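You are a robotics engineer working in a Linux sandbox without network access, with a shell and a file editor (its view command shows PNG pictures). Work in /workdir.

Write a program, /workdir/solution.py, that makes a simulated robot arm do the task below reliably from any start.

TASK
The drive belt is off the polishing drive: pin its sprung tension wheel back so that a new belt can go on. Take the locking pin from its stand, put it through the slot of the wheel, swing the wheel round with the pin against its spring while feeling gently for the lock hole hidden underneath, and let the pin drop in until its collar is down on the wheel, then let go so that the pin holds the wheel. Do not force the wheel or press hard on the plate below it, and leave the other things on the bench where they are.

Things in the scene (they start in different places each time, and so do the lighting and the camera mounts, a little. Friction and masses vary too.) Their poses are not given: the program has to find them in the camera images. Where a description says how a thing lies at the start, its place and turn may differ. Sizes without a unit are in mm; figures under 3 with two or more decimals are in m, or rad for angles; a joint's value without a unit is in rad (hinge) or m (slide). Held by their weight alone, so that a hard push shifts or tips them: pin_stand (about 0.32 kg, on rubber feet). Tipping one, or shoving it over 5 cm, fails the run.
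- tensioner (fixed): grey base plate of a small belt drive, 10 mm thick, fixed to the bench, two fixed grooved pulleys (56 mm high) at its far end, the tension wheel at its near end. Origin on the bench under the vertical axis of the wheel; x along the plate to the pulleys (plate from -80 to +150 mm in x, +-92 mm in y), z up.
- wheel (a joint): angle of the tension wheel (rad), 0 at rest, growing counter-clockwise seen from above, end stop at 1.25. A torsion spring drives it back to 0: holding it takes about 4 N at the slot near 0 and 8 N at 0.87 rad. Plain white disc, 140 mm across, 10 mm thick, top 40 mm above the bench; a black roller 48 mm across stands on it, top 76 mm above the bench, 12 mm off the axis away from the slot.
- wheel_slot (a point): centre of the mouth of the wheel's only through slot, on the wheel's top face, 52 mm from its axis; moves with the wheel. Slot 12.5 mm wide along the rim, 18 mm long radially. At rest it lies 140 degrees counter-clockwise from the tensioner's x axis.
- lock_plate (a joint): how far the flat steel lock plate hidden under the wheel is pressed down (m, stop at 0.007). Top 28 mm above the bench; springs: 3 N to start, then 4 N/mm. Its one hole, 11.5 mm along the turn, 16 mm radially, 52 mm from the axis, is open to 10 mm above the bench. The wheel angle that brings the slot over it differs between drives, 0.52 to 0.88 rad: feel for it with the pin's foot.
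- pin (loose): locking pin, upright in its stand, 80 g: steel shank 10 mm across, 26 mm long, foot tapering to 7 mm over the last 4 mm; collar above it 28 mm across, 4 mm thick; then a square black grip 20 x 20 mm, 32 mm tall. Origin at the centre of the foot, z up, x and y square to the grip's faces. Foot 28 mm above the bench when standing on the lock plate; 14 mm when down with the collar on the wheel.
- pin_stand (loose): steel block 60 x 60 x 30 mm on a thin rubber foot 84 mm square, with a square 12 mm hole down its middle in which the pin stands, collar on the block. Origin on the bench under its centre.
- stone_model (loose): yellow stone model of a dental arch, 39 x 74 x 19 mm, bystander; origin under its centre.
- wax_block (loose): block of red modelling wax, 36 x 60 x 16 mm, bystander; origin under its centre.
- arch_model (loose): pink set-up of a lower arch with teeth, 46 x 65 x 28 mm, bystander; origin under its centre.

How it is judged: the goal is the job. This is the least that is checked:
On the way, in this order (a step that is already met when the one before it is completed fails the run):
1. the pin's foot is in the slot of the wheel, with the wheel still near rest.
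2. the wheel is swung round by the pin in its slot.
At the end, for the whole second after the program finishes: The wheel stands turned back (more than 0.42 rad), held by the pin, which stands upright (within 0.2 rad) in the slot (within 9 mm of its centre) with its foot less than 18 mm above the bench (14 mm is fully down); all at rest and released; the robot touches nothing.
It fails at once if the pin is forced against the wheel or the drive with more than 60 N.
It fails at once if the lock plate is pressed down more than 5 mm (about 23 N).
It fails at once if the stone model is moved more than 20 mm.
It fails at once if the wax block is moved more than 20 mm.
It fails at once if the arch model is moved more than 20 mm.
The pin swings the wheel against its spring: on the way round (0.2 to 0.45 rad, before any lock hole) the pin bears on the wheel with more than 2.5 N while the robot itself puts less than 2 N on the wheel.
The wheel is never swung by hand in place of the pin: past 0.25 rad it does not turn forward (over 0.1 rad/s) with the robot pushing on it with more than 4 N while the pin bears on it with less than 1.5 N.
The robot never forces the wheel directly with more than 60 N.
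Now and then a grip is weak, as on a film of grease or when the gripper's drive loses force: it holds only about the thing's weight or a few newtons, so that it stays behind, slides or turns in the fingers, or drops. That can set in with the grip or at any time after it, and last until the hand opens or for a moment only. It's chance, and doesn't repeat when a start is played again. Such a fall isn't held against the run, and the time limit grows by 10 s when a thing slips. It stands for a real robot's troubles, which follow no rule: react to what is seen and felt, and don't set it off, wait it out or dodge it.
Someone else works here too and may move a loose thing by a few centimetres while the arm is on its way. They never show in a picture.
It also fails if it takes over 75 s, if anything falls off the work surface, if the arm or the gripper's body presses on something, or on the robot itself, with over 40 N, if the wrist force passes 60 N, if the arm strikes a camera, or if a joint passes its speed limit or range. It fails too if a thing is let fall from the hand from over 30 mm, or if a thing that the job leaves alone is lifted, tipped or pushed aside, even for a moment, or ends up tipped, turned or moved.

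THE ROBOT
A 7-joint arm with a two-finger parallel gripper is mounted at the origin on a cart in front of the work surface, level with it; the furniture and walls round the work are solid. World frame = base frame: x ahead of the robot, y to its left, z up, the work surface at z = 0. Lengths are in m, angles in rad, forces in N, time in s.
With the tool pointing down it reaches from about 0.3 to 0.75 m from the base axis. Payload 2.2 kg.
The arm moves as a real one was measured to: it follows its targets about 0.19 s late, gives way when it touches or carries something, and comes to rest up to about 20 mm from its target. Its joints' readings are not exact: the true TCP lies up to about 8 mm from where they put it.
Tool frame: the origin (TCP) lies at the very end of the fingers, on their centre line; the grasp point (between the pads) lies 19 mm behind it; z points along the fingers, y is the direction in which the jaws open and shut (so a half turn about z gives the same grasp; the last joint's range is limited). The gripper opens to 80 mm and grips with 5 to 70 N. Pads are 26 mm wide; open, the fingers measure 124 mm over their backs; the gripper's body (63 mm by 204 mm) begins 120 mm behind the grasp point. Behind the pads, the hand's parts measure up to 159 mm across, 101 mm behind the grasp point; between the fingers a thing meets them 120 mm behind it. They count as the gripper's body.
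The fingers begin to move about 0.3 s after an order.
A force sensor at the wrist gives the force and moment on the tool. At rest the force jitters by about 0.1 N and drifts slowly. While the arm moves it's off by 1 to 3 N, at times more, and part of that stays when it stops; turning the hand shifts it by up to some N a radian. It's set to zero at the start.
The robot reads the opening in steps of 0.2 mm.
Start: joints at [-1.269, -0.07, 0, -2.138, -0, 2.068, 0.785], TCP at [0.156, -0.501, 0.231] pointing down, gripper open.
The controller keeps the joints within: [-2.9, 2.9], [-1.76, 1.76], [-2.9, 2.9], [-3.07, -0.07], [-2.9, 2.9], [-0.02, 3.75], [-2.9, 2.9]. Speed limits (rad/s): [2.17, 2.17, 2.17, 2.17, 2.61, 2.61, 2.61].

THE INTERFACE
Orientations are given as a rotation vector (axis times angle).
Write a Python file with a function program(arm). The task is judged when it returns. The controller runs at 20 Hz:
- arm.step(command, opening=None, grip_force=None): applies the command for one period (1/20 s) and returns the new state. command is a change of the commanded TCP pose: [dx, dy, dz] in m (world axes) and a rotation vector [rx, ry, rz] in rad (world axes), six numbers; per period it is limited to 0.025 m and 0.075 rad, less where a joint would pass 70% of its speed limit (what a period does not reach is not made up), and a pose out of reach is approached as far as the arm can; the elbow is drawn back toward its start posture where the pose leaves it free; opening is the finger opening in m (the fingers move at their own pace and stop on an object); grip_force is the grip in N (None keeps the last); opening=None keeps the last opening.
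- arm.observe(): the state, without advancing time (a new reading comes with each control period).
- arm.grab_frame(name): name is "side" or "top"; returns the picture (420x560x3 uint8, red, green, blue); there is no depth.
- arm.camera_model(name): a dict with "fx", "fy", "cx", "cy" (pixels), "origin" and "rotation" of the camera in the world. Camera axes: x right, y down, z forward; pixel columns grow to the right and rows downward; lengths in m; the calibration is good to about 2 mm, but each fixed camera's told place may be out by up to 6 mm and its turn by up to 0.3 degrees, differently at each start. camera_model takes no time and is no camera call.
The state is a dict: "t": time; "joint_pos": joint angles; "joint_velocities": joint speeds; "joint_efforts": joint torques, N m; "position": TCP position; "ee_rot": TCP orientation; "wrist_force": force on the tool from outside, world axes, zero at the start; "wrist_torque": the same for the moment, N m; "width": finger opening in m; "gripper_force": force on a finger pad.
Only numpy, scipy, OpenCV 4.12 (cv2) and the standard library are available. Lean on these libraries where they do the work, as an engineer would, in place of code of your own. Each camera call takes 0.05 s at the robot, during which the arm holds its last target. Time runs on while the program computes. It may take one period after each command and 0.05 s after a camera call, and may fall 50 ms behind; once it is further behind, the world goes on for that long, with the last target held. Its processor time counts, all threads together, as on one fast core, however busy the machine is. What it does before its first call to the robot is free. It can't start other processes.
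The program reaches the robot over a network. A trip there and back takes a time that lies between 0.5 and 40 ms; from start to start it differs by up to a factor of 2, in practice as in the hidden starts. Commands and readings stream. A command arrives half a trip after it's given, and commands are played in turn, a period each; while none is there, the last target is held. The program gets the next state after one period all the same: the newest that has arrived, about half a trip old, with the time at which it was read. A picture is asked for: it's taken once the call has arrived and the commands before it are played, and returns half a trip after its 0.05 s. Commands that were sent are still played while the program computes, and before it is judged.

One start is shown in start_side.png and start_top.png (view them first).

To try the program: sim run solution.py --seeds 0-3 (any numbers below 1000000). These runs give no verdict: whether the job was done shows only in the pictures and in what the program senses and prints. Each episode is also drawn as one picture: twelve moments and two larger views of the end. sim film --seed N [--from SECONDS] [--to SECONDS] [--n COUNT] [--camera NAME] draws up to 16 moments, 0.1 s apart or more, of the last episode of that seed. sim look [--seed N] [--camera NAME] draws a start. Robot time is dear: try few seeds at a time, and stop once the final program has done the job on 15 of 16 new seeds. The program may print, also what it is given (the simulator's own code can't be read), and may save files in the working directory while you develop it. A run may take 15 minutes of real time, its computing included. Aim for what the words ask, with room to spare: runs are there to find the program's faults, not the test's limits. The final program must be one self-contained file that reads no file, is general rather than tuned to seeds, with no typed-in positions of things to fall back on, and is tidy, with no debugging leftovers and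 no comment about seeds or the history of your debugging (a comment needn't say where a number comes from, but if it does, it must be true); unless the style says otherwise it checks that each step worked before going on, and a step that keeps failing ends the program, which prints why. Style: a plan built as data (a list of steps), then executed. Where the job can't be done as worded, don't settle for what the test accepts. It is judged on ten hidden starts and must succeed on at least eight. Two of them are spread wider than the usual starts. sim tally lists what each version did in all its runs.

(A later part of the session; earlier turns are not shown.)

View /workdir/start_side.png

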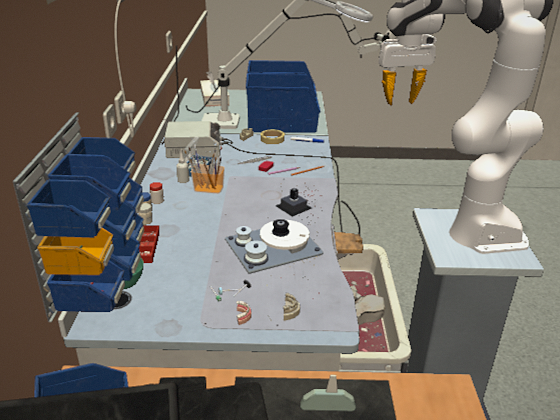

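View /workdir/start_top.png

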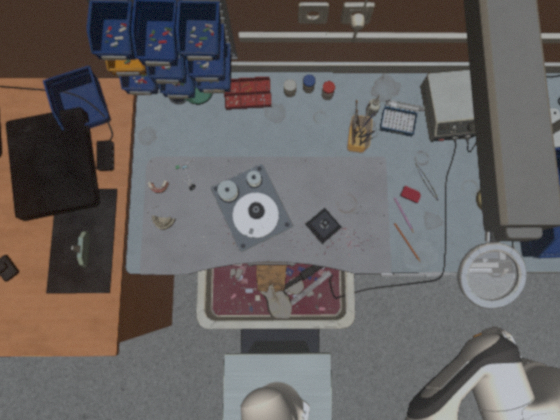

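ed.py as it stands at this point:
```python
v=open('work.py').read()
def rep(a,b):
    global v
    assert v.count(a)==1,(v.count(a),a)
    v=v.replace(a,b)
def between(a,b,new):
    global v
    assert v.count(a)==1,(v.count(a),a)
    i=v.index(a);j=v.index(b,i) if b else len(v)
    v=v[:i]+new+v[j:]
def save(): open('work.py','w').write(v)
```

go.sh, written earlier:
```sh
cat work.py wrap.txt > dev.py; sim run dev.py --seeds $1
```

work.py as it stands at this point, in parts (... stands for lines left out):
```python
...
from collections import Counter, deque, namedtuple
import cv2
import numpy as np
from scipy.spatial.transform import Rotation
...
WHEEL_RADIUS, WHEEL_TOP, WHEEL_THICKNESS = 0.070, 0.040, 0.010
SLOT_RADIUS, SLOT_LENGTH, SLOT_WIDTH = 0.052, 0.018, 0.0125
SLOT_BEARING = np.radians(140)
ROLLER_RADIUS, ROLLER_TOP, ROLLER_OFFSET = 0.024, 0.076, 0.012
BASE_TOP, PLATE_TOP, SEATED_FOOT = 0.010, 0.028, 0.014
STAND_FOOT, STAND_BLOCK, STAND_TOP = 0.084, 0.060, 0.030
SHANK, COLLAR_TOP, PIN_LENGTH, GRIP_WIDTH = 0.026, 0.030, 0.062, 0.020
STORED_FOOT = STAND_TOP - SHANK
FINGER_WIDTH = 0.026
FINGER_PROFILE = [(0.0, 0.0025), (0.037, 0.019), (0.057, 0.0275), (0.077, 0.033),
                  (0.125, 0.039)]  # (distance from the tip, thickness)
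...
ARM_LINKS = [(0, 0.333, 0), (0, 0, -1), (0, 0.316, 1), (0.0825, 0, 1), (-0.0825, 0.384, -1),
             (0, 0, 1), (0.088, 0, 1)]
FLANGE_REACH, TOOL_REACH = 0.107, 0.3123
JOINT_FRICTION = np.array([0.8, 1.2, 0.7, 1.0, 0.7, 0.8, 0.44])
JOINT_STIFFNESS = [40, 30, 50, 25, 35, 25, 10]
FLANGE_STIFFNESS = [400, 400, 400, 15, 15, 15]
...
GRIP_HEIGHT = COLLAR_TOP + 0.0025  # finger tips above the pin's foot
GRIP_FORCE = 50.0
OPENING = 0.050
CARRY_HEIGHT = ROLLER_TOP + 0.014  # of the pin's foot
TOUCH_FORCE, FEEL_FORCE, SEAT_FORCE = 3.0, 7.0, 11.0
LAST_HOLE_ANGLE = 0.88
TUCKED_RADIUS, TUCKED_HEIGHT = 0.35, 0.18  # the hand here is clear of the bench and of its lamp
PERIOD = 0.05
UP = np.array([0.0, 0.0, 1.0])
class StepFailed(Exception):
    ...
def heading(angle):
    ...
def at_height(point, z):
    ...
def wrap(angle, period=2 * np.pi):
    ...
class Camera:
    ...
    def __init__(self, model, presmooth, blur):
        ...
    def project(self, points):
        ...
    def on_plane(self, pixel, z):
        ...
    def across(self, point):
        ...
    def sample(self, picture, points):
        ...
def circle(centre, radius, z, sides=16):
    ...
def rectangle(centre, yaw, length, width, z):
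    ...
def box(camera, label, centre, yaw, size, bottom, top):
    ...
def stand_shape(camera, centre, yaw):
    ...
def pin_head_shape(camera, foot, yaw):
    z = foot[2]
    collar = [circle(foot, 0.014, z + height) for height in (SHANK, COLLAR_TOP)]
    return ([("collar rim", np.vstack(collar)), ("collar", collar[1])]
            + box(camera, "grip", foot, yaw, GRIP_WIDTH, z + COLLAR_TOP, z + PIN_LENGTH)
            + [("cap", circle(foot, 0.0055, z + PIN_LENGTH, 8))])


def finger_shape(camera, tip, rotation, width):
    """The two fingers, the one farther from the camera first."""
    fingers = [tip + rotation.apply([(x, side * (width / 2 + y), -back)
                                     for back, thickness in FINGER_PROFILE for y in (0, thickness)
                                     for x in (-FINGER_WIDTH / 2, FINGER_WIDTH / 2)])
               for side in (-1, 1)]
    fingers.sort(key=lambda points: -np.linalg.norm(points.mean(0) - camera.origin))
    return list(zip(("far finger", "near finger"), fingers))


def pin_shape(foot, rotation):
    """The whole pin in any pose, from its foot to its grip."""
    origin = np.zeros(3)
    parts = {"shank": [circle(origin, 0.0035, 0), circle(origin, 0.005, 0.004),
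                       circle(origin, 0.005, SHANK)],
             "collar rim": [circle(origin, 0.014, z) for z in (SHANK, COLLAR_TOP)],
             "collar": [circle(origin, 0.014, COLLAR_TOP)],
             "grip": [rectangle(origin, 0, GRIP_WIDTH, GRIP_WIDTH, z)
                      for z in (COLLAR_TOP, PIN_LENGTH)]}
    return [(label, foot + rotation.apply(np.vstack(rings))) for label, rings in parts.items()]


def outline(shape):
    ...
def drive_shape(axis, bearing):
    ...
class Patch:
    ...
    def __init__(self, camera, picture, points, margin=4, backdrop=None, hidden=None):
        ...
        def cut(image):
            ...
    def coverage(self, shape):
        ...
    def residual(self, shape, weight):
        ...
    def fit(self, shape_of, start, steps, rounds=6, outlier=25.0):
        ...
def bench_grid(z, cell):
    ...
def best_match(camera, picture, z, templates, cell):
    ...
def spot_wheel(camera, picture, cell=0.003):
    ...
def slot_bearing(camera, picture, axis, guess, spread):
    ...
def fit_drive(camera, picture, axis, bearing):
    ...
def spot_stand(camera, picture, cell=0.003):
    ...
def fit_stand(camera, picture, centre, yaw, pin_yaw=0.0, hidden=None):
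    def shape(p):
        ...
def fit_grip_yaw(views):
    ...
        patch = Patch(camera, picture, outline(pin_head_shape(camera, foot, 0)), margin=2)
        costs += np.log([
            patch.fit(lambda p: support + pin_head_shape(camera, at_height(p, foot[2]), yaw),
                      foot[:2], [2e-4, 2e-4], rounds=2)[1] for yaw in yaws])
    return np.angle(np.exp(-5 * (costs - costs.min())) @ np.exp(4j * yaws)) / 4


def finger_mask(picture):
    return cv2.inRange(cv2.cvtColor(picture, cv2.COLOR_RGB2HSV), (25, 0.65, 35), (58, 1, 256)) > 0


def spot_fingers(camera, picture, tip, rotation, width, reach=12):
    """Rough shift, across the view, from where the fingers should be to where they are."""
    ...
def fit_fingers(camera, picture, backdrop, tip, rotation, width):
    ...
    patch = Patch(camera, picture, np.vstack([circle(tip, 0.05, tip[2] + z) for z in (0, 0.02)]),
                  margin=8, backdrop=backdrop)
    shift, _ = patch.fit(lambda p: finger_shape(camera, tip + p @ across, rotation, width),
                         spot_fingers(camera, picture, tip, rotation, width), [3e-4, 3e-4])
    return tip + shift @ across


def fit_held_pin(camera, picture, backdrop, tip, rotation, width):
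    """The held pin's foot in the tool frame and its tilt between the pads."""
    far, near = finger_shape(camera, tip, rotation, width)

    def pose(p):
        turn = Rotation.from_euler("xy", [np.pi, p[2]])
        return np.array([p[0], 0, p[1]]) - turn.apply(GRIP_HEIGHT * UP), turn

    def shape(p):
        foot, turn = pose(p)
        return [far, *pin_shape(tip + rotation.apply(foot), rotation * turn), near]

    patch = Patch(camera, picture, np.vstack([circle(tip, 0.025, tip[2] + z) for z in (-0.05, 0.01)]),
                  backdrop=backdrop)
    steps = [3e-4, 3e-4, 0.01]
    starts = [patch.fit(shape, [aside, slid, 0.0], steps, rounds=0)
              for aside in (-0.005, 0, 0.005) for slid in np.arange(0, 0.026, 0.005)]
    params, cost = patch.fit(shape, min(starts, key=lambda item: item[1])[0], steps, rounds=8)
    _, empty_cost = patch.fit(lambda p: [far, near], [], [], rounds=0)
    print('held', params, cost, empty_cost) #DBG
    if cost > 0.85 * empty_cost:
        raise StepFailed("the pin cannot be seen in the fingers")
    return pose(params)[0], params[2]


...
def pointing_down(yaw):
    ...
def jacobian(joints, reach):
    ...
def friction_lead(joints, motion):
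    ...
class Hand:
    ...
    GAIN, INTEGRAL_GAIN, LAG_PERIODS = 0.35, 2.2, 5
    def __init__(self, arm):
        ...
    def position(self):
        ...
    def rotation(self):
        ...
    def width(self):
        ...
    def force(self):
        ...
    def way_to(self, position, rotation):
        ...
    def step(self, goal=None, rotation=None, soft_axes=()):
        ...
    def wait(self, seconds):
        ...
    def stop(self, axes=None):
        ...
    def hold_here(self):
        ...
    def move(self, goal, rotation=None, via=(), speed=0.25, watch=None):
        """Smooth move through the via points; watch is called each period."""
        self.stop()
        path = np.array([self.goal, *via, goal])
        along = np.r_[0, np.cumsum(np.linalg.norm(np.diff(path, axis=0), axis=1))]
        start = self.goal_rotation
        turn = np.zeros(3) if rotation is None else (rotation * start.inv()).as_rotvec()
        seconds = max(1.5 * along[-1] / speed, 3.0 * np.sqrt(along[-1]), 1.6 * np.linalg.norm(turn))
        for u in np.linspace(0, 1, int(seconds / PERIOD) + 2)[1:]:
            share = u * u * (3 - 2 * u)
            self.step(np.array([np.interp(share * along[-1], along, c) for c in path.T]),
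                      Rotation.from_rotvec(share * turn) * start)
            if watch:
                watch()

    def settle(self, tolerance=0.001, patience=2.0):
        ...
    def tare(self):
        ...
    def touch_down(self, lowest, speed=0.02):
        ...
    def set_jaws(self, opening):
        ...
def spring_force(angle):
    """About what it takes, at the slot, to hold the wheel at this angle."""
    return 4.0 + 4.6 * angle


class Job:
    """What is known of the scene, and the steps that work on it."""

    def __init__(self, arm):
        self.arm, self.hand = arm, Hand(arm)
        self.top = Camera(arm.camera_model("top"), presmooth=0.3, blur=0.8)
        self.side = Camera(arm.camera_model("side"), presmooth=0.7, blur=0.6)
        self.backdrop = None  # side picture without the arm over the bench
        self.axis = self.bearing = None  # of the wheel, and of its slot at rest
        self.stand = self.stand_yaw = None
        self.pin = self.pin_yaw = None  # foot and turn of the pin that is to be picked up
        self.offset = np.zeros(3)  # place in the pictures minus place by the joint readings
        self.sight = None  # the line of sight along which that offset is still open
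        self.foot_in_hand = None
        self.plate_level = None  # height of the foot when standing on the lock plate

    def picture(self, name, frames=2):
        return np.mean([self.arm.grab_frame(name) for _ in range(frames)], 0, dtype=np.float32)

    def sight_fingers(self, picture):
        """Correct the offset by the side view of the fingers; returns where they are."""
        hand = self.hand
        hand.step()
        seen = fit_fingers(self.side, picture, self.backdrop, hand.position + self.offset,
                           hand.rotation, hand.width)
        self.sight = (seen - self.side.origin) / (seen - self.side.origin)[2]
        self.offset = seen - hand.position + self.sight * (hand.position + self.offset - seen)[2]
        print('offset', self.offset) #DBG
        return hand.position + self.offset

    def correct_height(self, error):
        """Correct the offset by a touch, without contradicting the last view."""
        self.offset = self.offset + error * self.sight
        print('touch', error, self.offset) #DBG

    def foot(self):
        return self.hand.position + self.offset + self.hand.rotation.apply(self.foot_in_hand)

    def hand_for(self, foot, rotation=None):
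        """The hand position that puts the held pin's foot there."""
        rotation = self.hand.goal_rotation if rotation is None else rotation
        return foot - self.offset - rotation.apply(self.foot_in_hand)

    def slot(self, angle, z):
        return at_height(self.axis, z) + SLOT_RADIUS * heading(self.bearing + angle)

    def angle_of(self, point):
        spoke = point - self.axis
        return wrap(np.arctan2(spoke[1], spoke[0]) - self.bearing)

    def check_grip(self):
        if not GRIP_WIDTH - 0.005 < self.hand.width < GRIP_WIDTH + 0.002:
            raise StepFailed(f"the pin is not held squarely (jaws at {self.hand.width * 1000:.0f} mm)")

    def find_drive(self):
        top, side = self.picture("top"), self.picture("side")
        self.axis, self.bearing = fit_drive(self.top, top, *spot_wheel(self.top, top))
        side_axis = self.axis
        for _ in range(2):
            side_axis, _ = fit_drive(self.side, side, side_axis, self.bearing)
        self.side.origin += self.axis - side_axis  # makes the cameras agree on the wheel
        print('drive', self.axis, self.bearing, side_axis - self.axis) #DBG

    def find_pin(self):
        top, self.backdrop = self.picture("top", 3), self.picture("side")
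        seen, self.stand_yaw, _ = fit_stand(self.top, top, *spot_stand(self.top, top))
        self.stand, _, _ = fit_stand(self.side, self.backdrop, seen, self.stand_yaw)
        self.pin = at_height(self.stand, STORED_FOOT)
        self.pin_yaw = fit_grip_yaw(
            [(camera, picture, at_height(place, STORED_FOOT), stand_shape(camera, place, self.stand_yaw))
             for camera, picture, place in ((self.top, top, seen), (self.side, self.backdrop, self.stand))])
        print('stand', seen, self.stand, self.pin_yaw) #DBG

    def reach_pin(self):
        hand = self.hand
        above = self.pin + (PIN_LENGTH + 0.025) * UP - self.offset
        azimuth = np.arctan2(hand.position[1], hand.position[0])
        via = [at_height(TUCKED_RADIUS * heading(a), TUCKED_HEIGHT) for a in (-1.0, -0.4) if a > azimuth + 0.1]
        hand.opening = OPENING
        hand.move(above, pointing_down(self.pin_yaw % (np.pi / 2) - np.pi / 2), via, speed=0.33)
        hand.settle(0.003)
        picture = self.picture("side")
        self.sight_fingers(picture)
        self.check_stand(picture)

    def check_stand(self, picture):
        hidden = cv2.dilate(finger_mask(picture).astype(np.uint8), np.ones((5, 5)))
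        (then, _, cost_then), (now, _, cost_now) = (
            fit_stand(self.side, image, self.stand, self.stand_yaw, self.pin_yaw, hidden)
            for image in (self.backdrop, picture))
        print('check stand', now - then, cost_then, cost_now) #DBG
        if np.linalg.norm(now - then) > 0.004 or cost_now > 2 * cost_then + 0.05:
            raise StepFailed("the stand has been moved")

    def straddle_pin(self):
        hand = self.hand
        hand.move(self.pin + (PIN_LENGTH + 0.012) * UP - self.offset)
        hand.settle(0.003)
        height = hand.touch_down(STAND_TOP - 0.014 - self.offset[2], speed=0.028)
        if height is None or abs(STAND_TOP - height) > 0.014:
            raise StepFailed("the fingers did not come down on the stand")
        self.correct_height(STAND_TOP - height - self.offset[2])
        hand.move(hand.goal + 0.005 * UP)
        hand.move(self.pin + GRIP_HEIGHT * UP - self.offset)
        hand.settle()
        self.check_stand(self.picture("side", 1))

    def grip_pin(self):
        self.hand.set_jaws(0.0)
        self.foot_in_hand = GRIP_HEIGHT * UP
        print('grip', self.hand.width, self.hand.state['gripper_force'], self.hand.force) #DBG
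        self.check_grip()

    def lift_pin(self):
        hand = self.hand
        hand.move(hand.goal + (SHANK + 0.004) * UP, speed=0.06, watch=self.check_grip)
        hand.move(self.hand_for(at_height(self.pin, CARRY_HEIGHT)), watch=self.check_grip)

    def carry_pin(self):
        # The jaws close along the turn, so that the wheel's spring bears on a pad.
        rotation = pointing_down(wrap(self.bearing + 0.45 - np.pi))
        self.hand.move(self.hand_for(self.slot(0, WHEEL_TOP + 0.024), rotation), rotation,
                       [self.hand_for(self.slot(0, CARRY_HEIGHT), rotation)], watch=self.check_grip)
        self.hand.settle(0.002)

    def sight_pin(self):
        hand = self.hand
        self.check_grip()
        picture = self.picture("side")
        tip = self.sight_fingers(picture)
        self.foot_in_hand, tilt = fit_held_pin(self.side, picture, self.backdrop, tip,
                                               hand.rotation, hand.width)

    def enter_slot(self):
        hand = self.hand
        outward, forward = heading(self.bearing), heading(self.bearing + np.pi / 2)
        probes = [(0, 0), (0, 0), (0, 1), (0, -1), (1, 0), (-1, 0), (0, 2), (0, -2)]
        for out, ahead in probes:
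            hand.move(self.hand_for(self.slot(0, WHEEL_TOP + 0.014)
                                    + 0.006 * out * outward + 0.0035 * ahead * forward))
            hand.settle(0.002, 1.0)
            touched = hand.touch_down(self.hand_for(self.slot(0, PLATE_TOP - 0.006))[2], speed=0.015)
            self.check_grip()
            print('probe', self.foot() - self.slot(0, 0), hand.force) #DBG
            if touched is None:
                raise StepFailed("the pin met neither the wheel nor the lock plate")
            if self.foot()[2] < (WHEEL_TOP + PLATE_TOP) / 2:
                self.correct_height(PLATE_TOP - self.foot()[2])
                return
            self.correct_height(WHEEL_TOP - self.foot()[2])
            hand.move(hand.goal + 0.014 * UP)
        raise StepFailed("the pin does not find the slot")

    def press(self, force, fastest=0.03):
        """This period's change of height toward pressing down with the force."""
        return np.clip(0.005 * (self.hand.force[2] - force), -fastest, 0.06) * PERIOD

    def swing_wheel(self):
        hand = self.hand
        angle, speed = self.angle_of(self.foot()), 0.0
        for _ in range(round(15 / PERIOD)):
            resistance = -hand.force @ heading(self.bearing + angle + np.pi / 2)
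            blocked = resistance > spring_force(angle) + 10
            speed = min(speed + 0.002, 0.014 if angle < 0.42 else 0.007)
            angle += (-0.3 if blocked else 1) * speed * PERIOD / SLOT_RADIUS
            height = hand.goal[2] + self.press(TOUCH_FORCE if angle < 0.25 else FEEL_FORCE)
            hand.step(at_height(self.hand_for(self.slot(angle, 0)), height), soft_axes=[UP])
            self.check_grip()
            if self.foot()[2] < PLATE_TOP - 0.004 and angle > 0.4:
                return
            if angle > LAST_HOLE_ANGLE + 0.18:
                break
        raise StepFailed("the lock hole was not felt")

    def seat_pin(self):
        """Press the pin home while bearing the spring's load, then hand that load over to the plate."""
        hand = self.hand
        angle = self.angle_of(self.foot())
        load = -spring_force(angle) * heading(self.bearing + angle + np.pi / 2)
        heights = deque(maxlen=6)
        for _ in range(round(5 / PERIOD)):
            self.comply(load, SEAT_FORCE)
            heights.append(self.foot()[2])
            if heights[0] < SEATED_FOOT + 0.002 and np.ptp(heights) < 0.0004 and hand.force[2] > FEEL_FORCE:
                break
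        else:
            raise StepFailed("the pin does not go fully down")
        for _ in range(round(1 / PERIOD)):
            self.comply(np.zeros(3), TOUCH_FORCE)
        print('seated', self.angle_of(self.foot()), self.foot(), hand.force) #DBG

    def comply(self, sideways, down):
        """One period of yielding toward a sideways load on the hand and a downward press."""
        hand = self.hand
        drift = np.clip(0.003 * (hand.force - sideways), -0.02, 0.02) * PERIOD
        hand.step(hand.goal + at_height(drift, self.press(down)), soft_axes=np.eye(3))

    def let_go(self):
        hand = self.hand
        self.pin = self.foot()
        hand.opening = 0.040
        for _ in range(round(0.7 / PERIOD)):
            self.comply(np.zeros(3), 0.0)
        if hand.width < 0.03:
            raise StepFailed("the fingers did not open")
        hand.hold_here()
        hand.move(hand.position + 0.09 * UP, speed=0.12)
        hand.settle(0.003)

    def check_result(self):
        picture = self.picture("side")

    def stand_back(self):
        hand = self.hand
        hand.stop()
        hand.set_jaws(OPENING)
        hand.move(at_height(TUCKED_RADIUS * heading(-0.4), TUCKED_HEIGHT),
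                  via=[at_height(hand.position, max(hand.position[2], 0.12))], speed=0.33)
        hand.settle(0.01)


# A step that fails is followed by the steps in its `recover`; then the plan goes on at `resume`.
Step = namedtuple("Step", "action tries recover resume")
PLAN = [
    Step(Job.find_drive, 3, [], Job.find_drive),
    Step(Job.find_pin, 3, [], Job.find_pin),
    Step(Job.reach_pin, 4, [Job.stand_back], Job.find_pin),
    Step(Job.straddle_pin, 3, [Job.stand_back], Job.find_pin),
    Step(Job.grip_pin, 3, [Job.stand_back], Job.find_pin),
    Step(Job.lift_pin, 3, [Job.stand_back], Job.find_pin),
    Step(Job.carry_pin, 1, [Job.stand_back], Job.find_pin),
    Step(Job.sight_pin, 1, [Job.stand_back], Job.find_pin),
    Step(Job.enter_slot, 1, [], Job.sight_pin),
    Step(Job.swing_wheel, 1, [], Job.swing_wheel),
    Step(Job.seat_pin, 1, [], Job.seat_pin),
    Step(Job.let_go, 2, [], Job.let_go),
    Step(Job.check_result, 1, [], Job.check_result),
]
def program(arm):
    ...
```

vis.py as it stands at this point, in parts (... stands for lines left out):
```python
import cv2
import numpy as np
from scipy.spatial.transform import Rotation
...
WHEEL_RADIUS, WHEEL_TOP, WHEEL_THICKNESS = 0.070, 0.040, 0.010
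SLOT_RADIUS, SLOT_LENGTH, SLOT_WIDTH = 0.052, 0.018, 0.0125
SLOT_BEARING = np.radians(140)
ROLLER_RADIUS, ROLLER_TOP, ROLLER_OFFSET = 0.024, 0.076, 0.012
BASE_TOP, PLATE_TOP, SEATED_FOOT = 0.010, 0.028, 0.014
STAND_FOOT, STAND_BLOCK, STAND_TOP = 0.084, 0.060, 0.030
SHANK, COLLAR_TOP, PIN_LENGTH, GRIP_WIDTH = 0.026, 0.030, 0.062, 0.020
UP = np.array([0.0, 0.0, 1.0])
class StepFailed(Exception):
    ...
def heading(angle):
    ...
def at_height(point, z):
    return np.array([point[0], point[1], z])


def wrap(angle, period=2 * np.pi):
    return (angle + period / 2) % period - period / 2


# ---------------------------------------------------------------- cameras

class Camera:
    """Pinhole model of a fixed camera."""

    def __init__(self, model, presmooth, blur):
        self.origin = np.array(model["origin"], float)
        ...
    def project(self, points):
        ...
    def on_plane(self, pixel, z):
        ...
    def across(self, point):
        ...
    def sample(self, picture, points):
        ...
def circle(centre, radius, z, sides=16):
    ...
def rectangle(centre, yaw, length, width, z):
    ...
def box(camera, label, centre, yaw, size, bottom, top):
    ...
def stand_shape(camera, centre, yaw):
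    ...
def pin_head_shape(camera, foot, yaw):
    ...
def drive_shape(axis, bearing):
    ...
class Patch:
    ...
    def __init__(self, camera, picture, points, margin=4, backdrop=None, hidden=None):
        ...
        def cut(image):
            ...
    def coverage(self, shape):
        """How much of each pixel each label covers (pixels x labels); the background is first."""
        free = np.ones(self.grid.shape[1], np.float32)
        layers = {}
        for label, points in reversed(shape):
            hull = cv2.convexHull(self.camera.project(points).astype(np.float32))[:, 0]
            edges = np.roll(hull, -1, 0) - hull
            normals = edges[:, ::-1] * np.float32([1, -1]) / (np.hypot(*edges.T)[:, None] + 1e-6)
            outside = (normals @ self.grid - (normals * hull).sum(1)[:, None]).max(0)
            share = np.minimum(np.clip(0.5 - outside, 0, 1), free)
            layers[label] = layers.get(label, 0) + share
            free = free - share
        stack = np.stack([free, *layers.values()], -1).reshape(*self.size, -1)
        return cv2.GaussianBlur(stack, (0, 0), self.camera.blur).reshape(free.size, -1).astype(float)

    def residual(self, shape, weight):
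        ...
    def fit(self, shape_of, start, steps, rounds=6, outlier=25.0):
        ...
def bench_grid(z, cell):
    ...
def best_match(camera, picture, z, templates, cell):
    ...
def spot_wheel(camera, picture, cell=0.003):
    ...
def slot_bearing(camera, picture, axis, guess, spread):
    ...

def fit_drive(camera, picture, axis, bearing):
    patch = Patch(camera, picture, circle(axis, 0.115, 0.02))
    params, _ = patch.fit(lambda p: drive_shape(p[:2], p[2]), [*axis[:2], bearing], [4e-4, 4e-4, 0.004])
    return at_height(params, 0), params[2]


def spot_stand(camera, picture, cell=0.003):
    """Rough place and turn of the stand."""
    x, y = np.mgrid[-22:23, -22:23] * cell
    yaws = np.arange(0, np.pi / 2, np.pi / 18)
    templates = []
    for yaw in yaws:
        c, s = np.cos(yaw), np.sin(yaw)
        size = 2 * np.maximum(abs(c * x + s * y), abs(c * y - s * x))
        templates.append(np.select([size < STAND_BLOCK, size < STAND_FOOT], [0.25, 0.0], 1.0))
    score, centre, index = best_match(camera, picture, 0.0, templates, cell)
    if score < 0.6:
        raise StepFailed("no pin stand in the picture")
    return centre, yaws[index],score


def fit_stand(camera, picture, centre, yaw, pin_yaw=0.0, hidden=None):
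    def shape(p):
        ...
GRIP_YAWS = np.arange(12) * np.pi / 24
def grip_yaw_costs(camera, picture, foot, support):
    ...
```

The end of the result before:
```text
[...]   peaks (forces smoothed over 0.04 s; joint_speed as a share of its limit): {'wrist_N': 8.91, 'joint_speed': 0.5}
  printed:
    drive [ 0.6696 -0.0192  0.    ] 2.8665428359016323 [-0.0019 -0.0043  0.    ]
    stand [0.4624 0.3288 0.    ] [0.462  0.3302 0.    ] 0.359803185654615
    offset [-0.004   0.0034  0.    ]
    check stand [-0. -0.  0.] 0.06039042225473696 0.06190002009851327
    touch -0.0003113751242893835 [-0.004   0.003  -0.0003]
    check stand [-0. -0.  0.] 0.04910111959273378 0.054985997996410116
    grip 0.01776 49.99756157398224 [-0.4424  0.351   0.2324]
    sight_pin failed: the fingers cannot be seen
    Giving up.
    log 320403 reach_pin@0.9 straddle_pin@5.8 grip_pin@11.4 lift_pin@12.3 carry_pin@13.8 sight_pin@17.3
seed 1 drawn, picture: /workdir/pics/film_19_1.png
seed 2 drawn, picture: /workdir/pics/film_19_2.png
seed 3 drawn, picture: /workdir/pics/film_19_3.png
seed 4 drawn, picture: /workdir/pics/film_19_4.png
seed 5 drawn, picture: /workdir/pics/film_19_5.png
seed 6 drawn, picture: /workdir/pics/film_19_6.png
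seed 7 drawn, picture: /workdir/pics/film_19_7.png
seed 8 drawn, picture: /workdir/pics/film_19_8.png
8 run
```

```bash
cd /workdir; cat > sh.py <<'E'
import sys,pickle
from work import *
A=[]
for n,tag in [a.split(':') for a in sys.argv[1:]]:
    L,F,m,ax,b,so=pickle.load(open('d/r%s.pkl'%n,'rb'));S=Camera(m['side'],.7,.6);S.origin=so
    t,_,im,o=[f for f in F if f[0].startswith(tag)][0]
    u=S.project(o['position']+UP*.0).round().astype(int);w=np.s_[u[1]-36:u[1]+36,u[0]-30:u[0]+30]
    a=im[w];k=finger_mask(im.astype('f4'))[w];print(cv2.cvtColor(a.astype('f4'),cv2.COLOR_RGB2HSV)[22,18:42:3].round(2).astype(float).round(2).tolist())
    A.append(cv2.resize(np.vstack([a,np.dstack([k*255]*3).astype('u1')]),None,fx=6,fy=6,interpolation=cv2.INTER_NEAREST))
cv2.imwrite('t.png',np.hstack(A)[...,::-1])
E
python3 sh.py 344886:sight 346770:sight 345609:reach 320403:sight 320159:sight
```

View /workdir/t.png

```text
[[32.31, 0.15, 175.0], [34.62, 0.15, 174.0], [33.91, 0.13, 177.0], [37.86, 1.0, 103.0], [38.48, 0.9, 102.0], [39.18, 0.99, 99.0], [31.94, 0.42, 148.0], [32.31, 0.15, 175.0]]
[[200.0, 0.02, 182.0], [32.65, 0.71, 96.0], [33.68, 0.57, 100.0], [33.96, 0.55, 96.0], [36.85, 0.77, 164.0], [36.74, 0.77, 168.0], [34.17, 0.64, 113.0], [36.0, 0.74, 148.0]]
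[[195.0, 0.08, 194.0], [40.0, 0.14, 129.0], [33.19, 0.53, 89.0], [34.47, 0.52, 90.0], [37.41, 0.79, 206.0], [34.29, 0.58, 109.0], [34.69, 0.67, 95.0], [190.0, 0.09, 202.0]]
[[64.29, 0.08, 171.0], [67.5, 0.09, 171.0], [48.75, 0.11, 143.0], [32.94, 0.68, 150.0], [32.31, 0.53, 98.0], [30.59, 0.5, 101.0], [32.73, 0.54, 101.0], [52.0, 0.1, 157.0]]
[[36.16, 1.0, 73.0], [35.65, 0.9, 77.0], [39.62, 1.0, 156.0], [38.8, 1.0, 167.0], [39.82, 1.0, 113.0], [39.0, 0.94, 85.0], [38.53, 1.0, 95.0], [38.61, 1.0, 115.0]]
```

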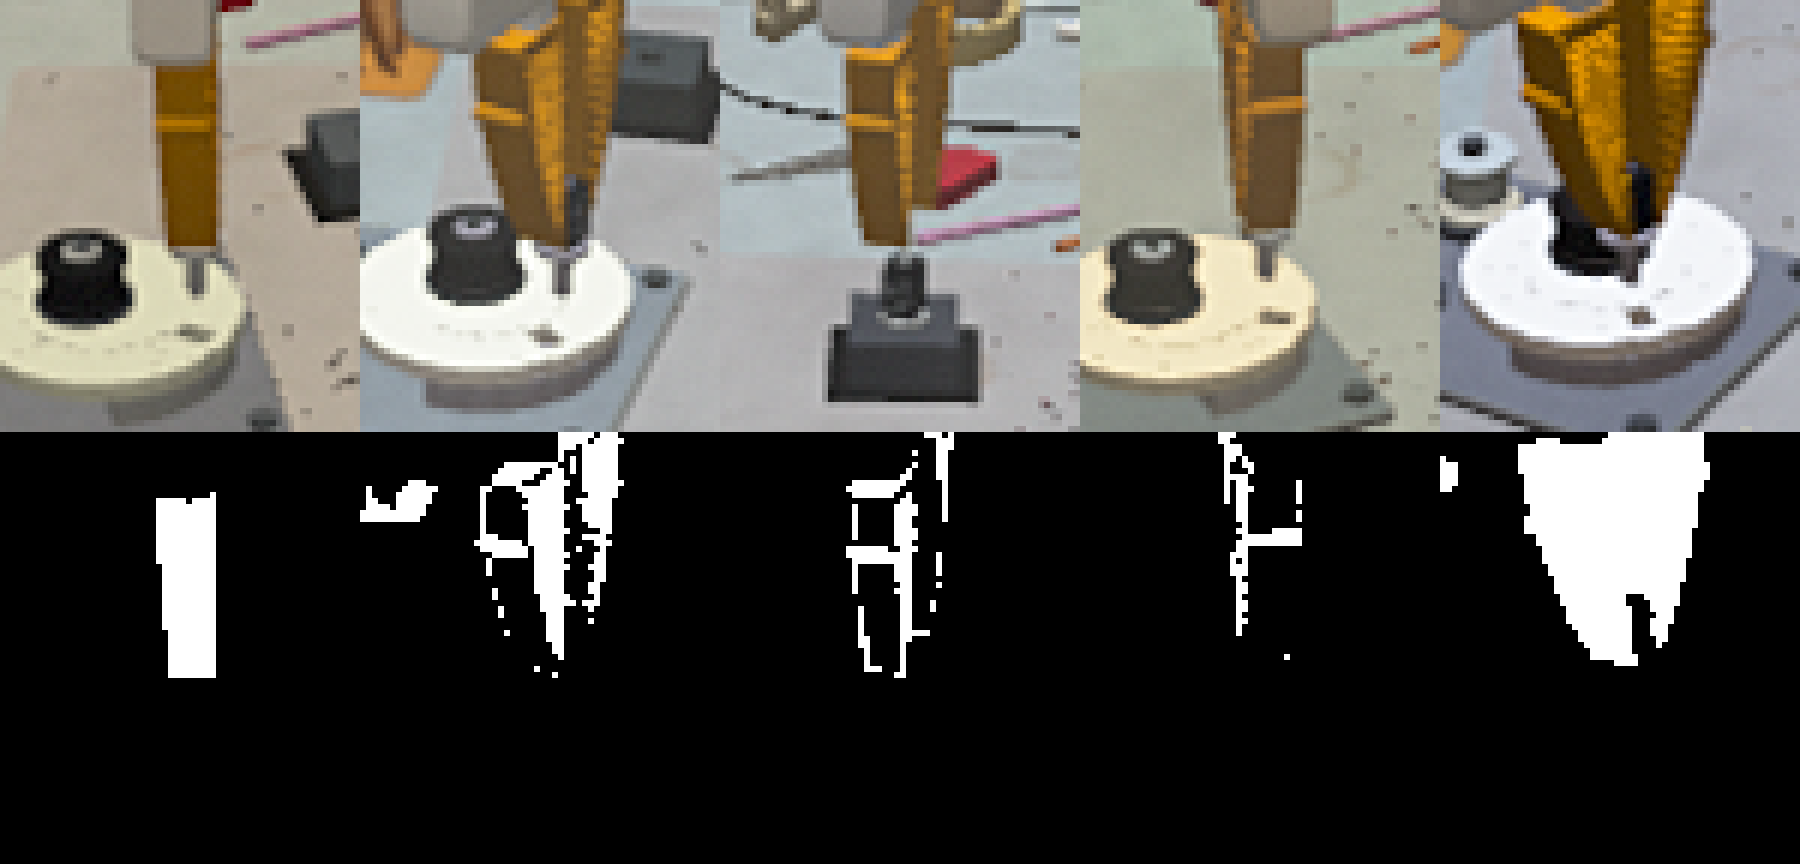

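```bash
cd /workdir; python3 - <<'E'
from ed import *
between("def finger_shape","def pin_shape",'''def finger_shapes(camera, tip, rotation, width):
    """One shape for each finger, the one farther from the camera first."""
    towards = np.copysign(1, rotation.inv().apply(camera.origin - tip))
    shapes = []
    for label, side in (("far finger", -towards[1]), ("near finger", towards[1])):
        flanks = [tip + rotation.apply([(x * FINGER_WIDTH / 2, side * (width / 2 + y), -back)
                                        for back, thickness in FINGER_PROFILE for y in (0, thickness)])
                  for x in (towards[0], -towards[0])]
        shapes.append([(label, np.vstack(flanks)), ("flank", flanks[0])])
    return shapes


''')
between("def finger_mask","def fit_held_pin",'''def finger_mask(picture, backdrop):
    """The pixels that have turned orange."""
    orange = cv2.inRange(cv2.cvtColor(picture, cv2.COLOR_RGB2HSV), (18, 0.33, 35), (60, 1, 256))
    return (orange > 0) & (abs(picture - backdrop).max(2) > 20)


def fit_fingers(camera, picture, backdrop, tip, rotation, width, reach=12):
    """Where the point between the finger tips is seen, within `reach` pixels of `tip`."""
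    across = camera.across(tip)

    def shape(shift):
        return sum(finger_shapes(camera, tip + shift @ across, rotation, width), [])

    around = np.vstack([circle(tip, 0.05, tip[2] + z) for z in (0, 0.03)])
    wide = Patch(camera, picture, around, margin=reach)
    painted = 1 - wide.coverage(shape(np.zeros(2)))[:, 0].reshape(wide.size)
    _, score, _, place = cv2.minMaxLoc(cv2.matchTemplate(
        finger_mask(picture, backdrop)[wide.window].astype(np.float32),
        painted[reach:-reach, reach:-reach].astype(np.float32), cv2.TM_CCOEFF_NORMED))
    if score < 0.6:
        raise StepFailed("the fingers cannot be seen")
    rough = (np.array(place) - reach) * [1, -1] * np.linalg.norm(tip - camera.origin) / camera.focal
    shift, _ = Patch(camera, picture, around + rough @ across, backdrop=backdrop).fit(
        shape, rough, [3e-4, 3e-4], outlier=40)
    print('   fingers', round(score, 2), rough, shift) #DBG
    return tip + shift @ across


''')
rep("far, near = finger_shape(","far, near = finger_shapes(")
rep("[far, *pin_shape(tip + rotation.apply(foot), rotation * turn), near]","far + pin_shape(tip + rotation.apply(foot), rotation * turn) + near")
rep("lambda p: [far, near]","lambda p: far + near")
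rep('''            share = np.minimum(np.clip(0.5 - outside, 0, 1), free)
''','''            share = np.minimum(np.clip(0.5 - outside, 0, 1), free)
''')
save()
E
cat > ev.py <<'E'
import sys,pickle,glob,io,contextlib
from work import *
np.set_printoptions(precision=1,suppress=True,linewidth=190,floatmode='fixed')
for fn in sorted(glob.glob('d/r*.pkl')):
    L,F,m,ax0,b0,so=pickle.load(open(fn,'rb'));S=Camera(m['side'],.7,.6);S.origin=so.copy();T=Camera(m['top'],.3,.8)
    def pic(tag,cam='side',n=2):
        f=[f for f in F if f[0].startswith(tag) and f[1]==cam][:n]
        return (np.mean([x[2] for x in f],0,dtype='f4'),f[-1][3]) if f else (None,None)
    bg=pic('find_pin')[0];tp=pic('find_pin','top')[0];im,o=pic('sight')
    ax,b=fit_drive(T,tp,ax0,b0)
    a2,b2=fit_drive(S,bg,ax,b);sl=at_height(ax,WHEEL_TOP)+SLOT_RADIUS*heading(b)
    loc=[]
    for C,I in((T,tp),(S,bg)):
        sh=lambda p:[('slot',rectangle(p,b,SLOT_LENGTH,SLOT_WIDTH,WHEEL_TOP))]
        hid=np.ones(I.shape[:2],'u1');cv2.fillConvexPoly(hid,C.project(circle(ax,.065,WHEEL_TOP,32)).round().astype('i4'),0)
        loc.append(Patch(C,I,outline(sh(sl)),3,hidden=hid).fit(sh,sl[:2],[3e-4]*2,8,60)[0]-sl[:2])
    print(fn[3:9],'sideaxis',(a2-ax)[:2]*1e3,'db %.1f'%((b2-b)*52),'loc',loc[0]*1e3,loc[1]*1e3,end=' ')
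    if im is None: print();continue
    R=Rotation.from_rotvec(o['ee_rot']);off=[l for l in L if l[0]=='carry_pin'][0][5]
    with contextlib.redirect_stdout(io.StringIO()):
      try:
        tip=fit_fingers(S,im,bg,o['position']+off,R,o['width']);fh,tl=fit_held_pin(S,im,bg,tip,R,o['width'])
      except StepFailed: continue
    print('doff',S.across(tip)@(tip-o['position']-off)*1e3,'fh',fh*1e3,end=' ')
    sw=[l for l in L if l[0]=='swing_wheel'];t=heading(b+np.pi/2)
    c=[l for l in sw if (l[1]['wrist_force']-l[4])@t<-3.5]
    if not c: print();continue
    ft=lambda l:l[1]['position']+tip-o['position']+Rotation.from_rotvec(l[1]['ee_rot']).apply(fh)
    ray=(tip-S.origin)/(tip-S.origin)[2];cor=ray*(PLATE_TOP-.0002-ft(sw[0])[2])
    k=ft(c[0])+cor-sl
    print('wall %.1f  vs sideaxis %.1f vs local %.1f'%(k@t*1e3,(k-a2+ax)@t*1e3,(k[:2]-loc[1])@t[:2]*1e3))
E
python3 ev.py
```

```text
320159 sideaxis [-0.0  0.0] db 0.6 loc [0.2 0.3] [-0.6 -1.1] doff [-3.2 -2.1] fh [-0.2  0.0 31.6] wall 2.6  vs sideaxis 2.6 vs local 1.7
320403 sideaxis [-0.0  0.0] db 0.5 loc [1.5 0.2] [-0.7 -0.5] doff [-2.6 -0.8] fh [ 0.7  0.0 30.7] 
328048 sideaxis [ 0.0 -0.0] db 0.5 loc [0.6 0.1] [-0.6 -0.5] doff [-1.9 -3.4] fh [ 0.5  0.0 31.8] wall 3.2  vs sideaxis 3.2 vs local 2.5
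331158 sideaxis [0.0 0.0] db 1.1 loc [0.6 0.0] [-0.3 -1.2] doff [-4.3 -3.3] fh [-1.8  0.0 30.5] wall 3.7  vs sideaxis 3.7 vs local 2.6
344886 sideaxis [ 0.1 -0.1] db -0.1 loc [2.2 0.2] [-0.2  0.5] doff [ 3.5 -1.7] fh [ 0.9  0.0 31.4] wall -0.7  vs sideaxis -0.7 vs local -0.3
345110 sideaxis [-0.1  0.1] db 0.5 loc [1.1 0.9] [ 0.3 -1.0] doff [-2.2 -1.1] fh [ 0.1  0.0 31.2] wall 2.0  vs sideaxis 2.0 vs local 1.3
345609 sideaxis [0.0 0.0] db 0.1 loc [ 0.5 -0.3] [-0.5 -0.4] 
346408 sideaxis [ 0.0 -0.0] db 0.2 loc [0.8 0.6] [-0.3 -1.1] doff [ 3.3 -2.5] fh [-0.1  0.0 30.5] wall 1.2  vs sideaxis 1.2 vs local 0.2
346770 sideaxis [-0.0  0.0] db 1.1 loc [ 0.6 -0.8] [-0.5 -2.2] doff [5.0 2.2] fh [-5.0  0.0 30.1]
```

```bash
cd /workdir; python3 - <<'E'
from ed import *
rep('''def spot_stand(''','''def fit_slot(camera, picture, axis, bearing):
    """How far the slot itself is seen from where the fit of the whole drive puts it."""
    slot = axis + SLOT_RADIUS * heading(bearing)

    def shape(p):
        return [("slot", rectangle(p, bearing, SLOT_LENGTH, SLOT_WIDTH, WHEEL_TOP))]

    hidden = np.ones(picture.shape[:2], np.uint8)
    face = camera.project(circle(axis, WHEEL_RADIUS - 0.005, WHEEL_TOP, 32))
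    cv2.fillConvexPoly(hidden, face.round().astype(np.int32), 0)
    patch = Patch(camera, picture, outline(shape(slot)), margin=3, hidden=hidden)
    return at_height(patch.fit(shape, slot[:2], [3e-4, 3e-4], outlier=60)[0], 0) - slot


def spot_stand(''')
rep("finger_mask(picture).astype(np.uint8)","finger_mask(picture, self.backdrop).astype(np.uint8)")
rep('''        self.side.origin +=''','''        side_axis += np.clip(0.7 * fit_slot(self.side, side, side_axis, self.bearing), -0.002, 0.002)
        self.side.origin +=''')
between("    def enter_slot","    def press",'''    def enter_slot(self):
        hand = self.hand
        hand.move(self.hand_for(self.slot(0, WHEEL_TOP + 0.014)))
        hand.settle(0.002, 1.0)
        touched = hand.touch_down(self.hand_for(self.slot(0, PLATE_TOP - 0.008))[2], speed=0.015)
        self.check_grip()
        print('probe', self.foot() - self.slot(0, 0), hand.force) #DBG
        if touched is None:
            raise StepFailed("the pin met neither the wheel nor the lock plate")
        if self.foot()[2] > (WHEEL_TOP + PLATE_TOP) / 2:
            self.correct_height(WHEEL_TOP - self.foot()[2])
            self.slide_into_slot()
        self.correct_height(PLATE_TOP - self.foot()[2])

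    def slide_into_slot(self):
        """Rub the foot lightly to and fro over the wheel until it sinks, then follow it down."""
        hand = self.hand
        corners = 0.001 * np.array([(0, 0), (0, -6), (0, 7), (6, 7), (6, -9), (-6, -9), (-6, 9)])
        path = self.slot(0, 0) + corners @ [heading(self.bearing), heading(self.bearing + np.pi / 2)]
        for point in along_path(path, np.arange(0, path_lengths(path)[-1], 0.009 * PERIOD)):
            hand.step(at_height(self.hand_for(point), hand.goal[2] + self.press(5.0)), soft_axes=[UP])
            self.check_grip()
            if self.foot()[2] < WHEEL_TOP - 0.002:
                break
        for _ in range(round(2.5 / PERIOD)):
            self.comply(np.zeros(3), 5.0)
            if self.foot()[2] < PLATE_TOP + 0.004 and hand.force[2] > 4.0:
                print('slid in', self.foot() - self.slot(0, 0)) #DBG
                hand.stop([UP])
                hand.hold_here()
                return
        raise StepFailed("the pin does not find the slot")

''')
rep('''        along = np.r_[0, np.cumsum(np.linalg.norm(np.diff(path, axis=0), axis=1))]
''','''        length = path_lengths(path)[-1]
''')
rep("1.5 * along[-1] / speed, 3.0 * np.sqrt(along[-1])","1.5 * length / speed, 3.0 * np.sqrt(length)")
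rep('''np.array([np.interp(share * along[-1], along, c) for c in path.T]),
                      Rot''','''along_path(path, share * length), Rot''')
rep('''# ---------------------------------------------------------------- cameras''','''def path_lengths(path):
    return np.r_[0, np.cumsum(np.linalg.norm(np.diff(path, axis=0), axis=1))]


def along_path(path, distance):
    return np.stack([np.interp(distance, path_lengths(path), column) for column in path.T], -1)


# ---------------------------------------------------------------- cameras''')
save()
E
cat >> wrap.txt <<'E'
        H=[l for l in r.L if l[0] in('lift_pin','carry_pin','sight_pin','enter_slot','swing_wheel','seat_pin')]
        if H: print('grip min %.1f width %.1f..%.1f'%(min(l[1]['gripper_force'] for l in H),1e3*min(l[1]['width'] for l in H),1e3*max(l[1]['width'] for l in H)),'Fz swing %.1f'%max([0]+[(l[1]['wrist_force']-l[4])[2] for l in H if l[0]=='swing_wheel']))
E
sh go.sh 7-16 | grep -v -e drawn -e 'check stand' -e '  stand' -e '  touch'
```

```text
seed 7: ran (29.11 s, 0.39 s of it while the program computed)
  peaks (forces smoothed over 0.04 s; joint_speed as a share of its limit): {'wrist_N': 15.1, 'joint_speed': 0.59}
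  printed:
    drive [0.6848 0.0537 0.    ] 2.2348680415246247 [0.0022 0.0064 0.    ]
       fingers 0.94 [ 0.     -0.0032] [-0.0003 -0.0031]
    offset [-0.      0.0069  0.    ]
    grip 0.01776 49.95413035154343 [-0.2711 -0.8256  0.8762]
       fingers 0.94 [0.0027 0.    ] [ 0.0025 -0.0016]
    offset [-0.0027  0.0076 -0.0011]
    held [-0.0014 -0.0022 -0.0142] 67.92657406767741 201.2436813497062
    probe [ 0.0007 -0.0002  0.0296] [-0.766  -0.268   3.3874]
    seated 0.8148205277493479 [0.6291 0.0589 0.0141] [2.7971 2.4891 2.1674]
    The wheel is pinned back.
    log 345609 reach_pin@0.9 straddle_pin@5.2 grip_pin@10.5 lift_pin@11.4 carry_pin@12.9 sight_pin@15.8 enter_slot@15.8 swing_wheel@18.9 seat_pin@23.8 let_go@25.6
    grip min 49.9 width 17.8..17.8 Fz swing 7.7
seed 8: ran (29.47 s, 0.45 s of it while the program computed)
  peaks (forces smoothed over 0.04 s; joint_speed as a share of its limit): {'wrist_N': 11.21, 'joint_speed': 0.5}
  printed:
    drive [ 0.6696 -0.0192  0.    ] 2.8665428359016323 [-0.0024 -0.0047  0.    ]
       fingers 0.94 [ 0.0025 -0.0025] [ 0.0038 -0.0013]
    offset [-0.0035  0.0025  0.    ]
    grip 0.017982 49.997399747371674 [-0.7129  0.353  -0.0718]
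       fingers 0.97 [-0.003  0.003] [-0.0027 -0.0007]
    offset [-0.0009  0.0034 -0.0004]
    held [ 0.     -0.001   0.0301] 35.478075583813805 107.26371900357367
    probe [ 0.0006 -0.0002  0.0282] [-0.6927 -0.0627  3.1976]
    seated 0.6387092274077641 [ 0.6186 -0.0386  0.0145] [-1.6482  3.1206  2.466 ]
    The wheel is pinned back.
    log 320403 reach_pin@0.9 straddle_pin@5.9 grip_pin@11.4 lift_pin@12.3 carry_pin@13.8 sight_pin@17.5 enter_slot@17.5 swing_wheel@20.7 seat_pin@24.4 let_go@26.0
    grip min 50.0 width 18.0..18.0 Fz swing 7.9
seed 9: ran (30.18 s, 0.56 s of it while the program computed)
  peaks (forces smoothed over 0.04 s; joint_speed as a share of its limit): {'wrist_N': 12.69, 'joint_speed': 0.51}
  printed:
    drive [ 0.5527 -0.0153  0.    ] 2.7130148297230274 [-0.0009  0.0144  0.    ]
       fingers 0.96 [0. 0.] [-0.0008 -0.0015]
    offset [0.0008 0.0025 0.    ]
    grip 0.01776 49.99814718961716 [-0.3467 -0.1006  0.3512]
       fingers 0.96 [-0.0029  0.    ] [-0.0037 -0.002 ]
    offset [ 0.0047  0.0052 -0.0007]
    held [ 0.0015 -0.0019  0.0686] 20.61696467296747 101.11071234965428
    probe [ 0.0022 -0.0001  0.0265] [-0.2957 -0.4551  3.7234]
    seated 0.775812608171984 [ 0.5005 -0.0342  0.0156] [-2.559   2.1286  2.5797]
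    The wheel is pinned back.
    log 316987 reach_pin@1.0 straddle_pin@6.0 grip_pin@11.2 lift_pin@12.0 carry_pin@13.5 sight_pin@16.3 enter_slot@16.4 swing_wheel@20.1 seat_pin@24.9 let_go@26.6
    grip min 22.8 width 17.1..18.4 Fz swing 8.3
seed 10: ran (29.37 s, 0.53 s of it while the program computed)
  peaks (forces smoothed over 0.04 s; joint_speed as a share of its limit): {'wrist_N': 13.41, 'joint_speed': 0.36}
  printed:
    drive [0.6165 0.1276 0.    ] 2.3239194519293678 [0.0009 0.0102 0.    ]
       fingers 0.97 [ 0.0048 -0.0024] [ 0.0048 -0.0031]
    offset [-0.0045  0.0053  0.    ]
    grip 0.01776 49.99877482652664 [ 0.8573 -0.9111 -0.0232]
       fingers 0.95 [-0.0027  0.    ] [-0.0026 -0.004 ]
    offset [-0.0021  0.0119 -0.0007]
    held [-0.001  -0.004   0.0053] 32.09860657848463 114.79820866399993
    probe [0.0011 0.0007 0.0308] [-0.3083  0.5306  3.9623]
    seated 0.6494320616049927 [0.5614 0.1369 0.0142] [3.1803 2.7489 1.2969]
    The wheel is pinned back.
    log 334107 reach_pin@1.0 straddle_pin@6.1 grip_pin@12.1 lift_pin@13.0 carry_pin@14.5 sight_pin@17.4 enter_slot@17.4 swing_wheel@20.5 seat_pin@24.1 let_go@25.9
    grip min 50.0 width 17.8..17.8 Fz swing 7.8
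seed 11: ran (29.24 s, 0.56 s of it while the program computed)
  peaks (forces smoothed over 0.04 s; joint_speed as a share of its limit): {'wrist_N': 14.27, 'joint_speed': 0.62}
  printed:
    drive [ 0.5989 -0.0394  0.    ] 2.265766851236736 [ 0.0222 -0.0033  0.    ]
       fingers 0.92 [ 0.0067 -0.0034] [ 0.0058 -0.0046]
    offset [-0.0064  0.0102  0.    ]
    grip 0.01776 49.996939301490784 [0.2087 0.3241 1.2138]
       fingers 0.95 [0.0029 0.0029] [ 0.0041 -0.0008]
    offset [-0.0104  0.0091 -0.0012]
    held [-0.0028 -0.0023 -0.0175] 45.137868603784604 93.01306894914458
    probe [-0.0014  0.0013  0.0288] [-2.9735  1.9984  3.6698]
    seated 0.525141448413188 [ 0.5482 -0.0209  0.0143] [1.487  2.7424 2.2137]
    The wheel is pinned back.
    log 322413 reach_pin@0.9 straddle_pin@6.1 grip_pin@11.3 lift_pin@12.2 carry_pin@13.7 sight_pin@17.7 enter_slot@17.7 swing_wheel@20.8 seat_pin@24.2 let_go@25.8
    grip min 50.0 width 17.8..17.8 Fz swing 8.2
seed 12: ran (29.07 s, 0.45 s of it while the program computed)
  peaks (forces smoothed over 0.04 s; joint_speed as a share of its limit): {'wrist_N': 10.78, 'joint_speed': 0.61}
  printed:
    drive [0.6285 0.1143 0.    ] 2.364554704096424 [ 0.0048 -0.004   0.    ]
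       fingers 0.93 [-0.0033  0.    ] [-0.004 -0.004]
    offset [0.004  0.0089 0.    ]
    grip 0.017316 50.28595268726349 [ 0.0933 -0.0161  0.5944]
       fingers 0.97 [0.0054 0.    ] [ 0.0067 -0.0022]
    offset [-0.0028  0.0112 -0.0008]
    held [ 0.0012 -0.0018 -0.006 ] 52.426953612245605 160.8077739428103
    probe [0.0009 0.0006 0.0284] [-0.381  -0.1794  3.4917]
    seated 0.5522495661801092 [0.5739 0.1268 0.0118] [0.4238 1.8468 3.3322]
    The wheel is pinned back.
    log 326634 reach_pin@0.9 straddle_pin@5.0 grip_pin@10.3 lift_pin@11.1 carry_pin@12.7 sight_pin@17.4 enter_slot@17.4 swing_wheel@20.5 seat_pin@23.6 let_go@25.4
    grip min 25.2 width 18.0..18.4 Fz swing 7.3
seed 13: ran (26.76 s, 0.63 s of it while the program computed)
  peaks (forces smoothed over 0.04 s; joint_speed as a share of its limit): {'wrist_N': 12.59, 'joint_speed': 0.58}
  printed:
    drive [0.6838 0.0563 0.    ] 1.815278036162709 [-0.0132 -0.0081  0.    ]
       fingers 0.96 [-0.013  -0.0033] [-0.012  -0.0035]
    offset [0.0121 0.0077 0.    ]
    grip 0.01776 49.964134991168976 [-0.3377 -0.8792  0.5138]
       fingers 0.93 [0.0028 0.    ] [ 0.0022 -0.0033]
    offset [ 0.0095  0.0123 -0.0007]
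    held [-0.0001 -0.0017 -0.0383] 66.31607059026345 193.17975471240024
    probe [ 0.001  -0.0001  0.0294] [-0.6527 -0.2471  3.5565]
    seated 0.5264269655606477 [0.6447 0.0965 0.0141] [3.8389 1.6238 3.3614]
    The wheel is pinned back.
    log 346228 reach_pin@1.1 straddle_pin@5.1 grip_pin@9.9 lift_pin@10.7 carry_pin@12.3 sight_pin@15.4 enter_slot@15.5 swing_wheel@18.7 seat_pin@21.6 let_go@23.3
    grip min 50.0 width 17.8..17.8 Fz swing 7.4
seed 14: ran (29.83 s, 0.52 s of it while the program computed)
  peaks (forces smoothed over 0.04 s; joint_speed as a share of its limit): {'wrist_N': 12.34, 'joint_speed': 0.6}
  printed:
    drive [ 0.5332 -0.0035  0.    ] 2.3821836330162167 [ 0.0092 -0.0053  0.    ]
       fingers 0.93 [-0.0034 -0.0034] [-0.0019 -0.0062]
    offset [0.0024 0.0142 0.    ]
    grip 0.01776 49.991348683834076 [0.0015 0.0838 0.9601]
       fingers 0.96 [0.0029 0.    ] [0.0045 0.0002]
    offset [-0.0021  0.0129 -0.0006]
    held [-0.0012 -0.0017  0.0158] 34.657250871440795 122.06858383129311
    probe [ 0.0018 -0.0006  0.0259] [-0.5883  0.5844  3.7272]
    seated 0.6563359687569945 [0.4755 0.0025 0.0156] [-0.9912  2.519   2.6599]
    The wheel is pinned back.
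    log 321241 reach_pin@0.9 straddle_pin@4.9 grip_pin@10.3 lift_pin@11.1 carry_pin@12.7 sight_pin@16.8 enter_slot@16.9 swing_wheel@20.5 seat_pin@24.6 let_go@26.1
    grip min 10.6 width 17.1..20.0 Fz swing 8.0
seed 15: ran (28.68 s, 0.65 s of it while the program computed)
  peaks (forces smoothed over 0.04 s; joint_speed as a share of its limit): {'wrist_N': 12.59, 'joint_speed': 0.37}
  printed:
    drive [0.6369 0.0444 0.    ] 2.0007197665361947 [-0.0027  0.0059  0.    ]
       fingers 0.96 [ 0.0048 -0.0072] [ 0.0042 -0.0057]
    offset [-0.0043  0.0092  0.    ]
    grip 0.01776 49.97773200273514 [ 0.1982  0.0999 -0.4556]
       fingers 0.94 [-0.0055  0.0028] [-0.005   0.0007]
    offset [ 0.0007  0.0065 -0.0012]
    held [-0.0014 -0.0018  0.0021] 69.96700010991201 208.51491145134972
    probe [ 0.0006 -0.0002  0.0283] [-0.4196 -0.6439  3.2099]
    seated 0.5873595411287824 [0.5915 0.0724 0.014 ] [1.6917 1.8464 3.898 ]
    The wheel is pinned back.
    log 325256 reach_pin@1.1 straddle_pin@7.6 grip_pin@12.6 lift_pin@13.4 carry_pin@14.9 sight_pin@17.5 enter_slot@17.5 swing_wheel@20.2 seat_pin@23.6 let_go@25.2
    grip min 50.0 width 17.8..17.8 Fz swing 7.1
seed 16: ran (29.78 s, 0.61 s of it while the program computed)
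  peaks (forces smoothed over 0.04 s; joint_speed as a share of its limit): {'wrist_N': 14.76, 'joint_speed': 0.56}
  printed:
    drive [0.6241 0.0736 0.    ] 1.971306779767381 [0.0107 0.001  0.    ]
       fingers 0.93 [0.0031 0.    ] [0.003  0.0003]
    offset [-0.003  -0.0007  0.    ]
    grip 0.01776 49.95662212371826 [ 0.0495 -0.283   0.3693]
       fingers 0.93 [ 0.0055 -0.0027] [ 0.0039 -0.0034]
    offset [-0.007   0.0043 -0.0006]
    held [ 0.0017 -0.0012 -0.0049] 80.01125896875405 218.71373661253475
    probe [ 0.0005 -0.0004  0.0284] [-0.4241  0.0508  3.3893]
    seated 0.7585972199121045 [0.5717 0.0965 0.014 ] [1.775  2.3318 3.699 ]
    The wheel is pinned back.
    log 317703 reach_pin@1.1 straddle_pin@5.0 grip_pin@10.4 lift_pin@11.3 carry_pin@12.8 sight_pin@16.7 enter_slot@16.7 swing_wheel@20.0 seat_pin@24.6 let_go@26.3
    grip min 50.0 width 17.8..17.8 Fz swing 7.8
10 run
```

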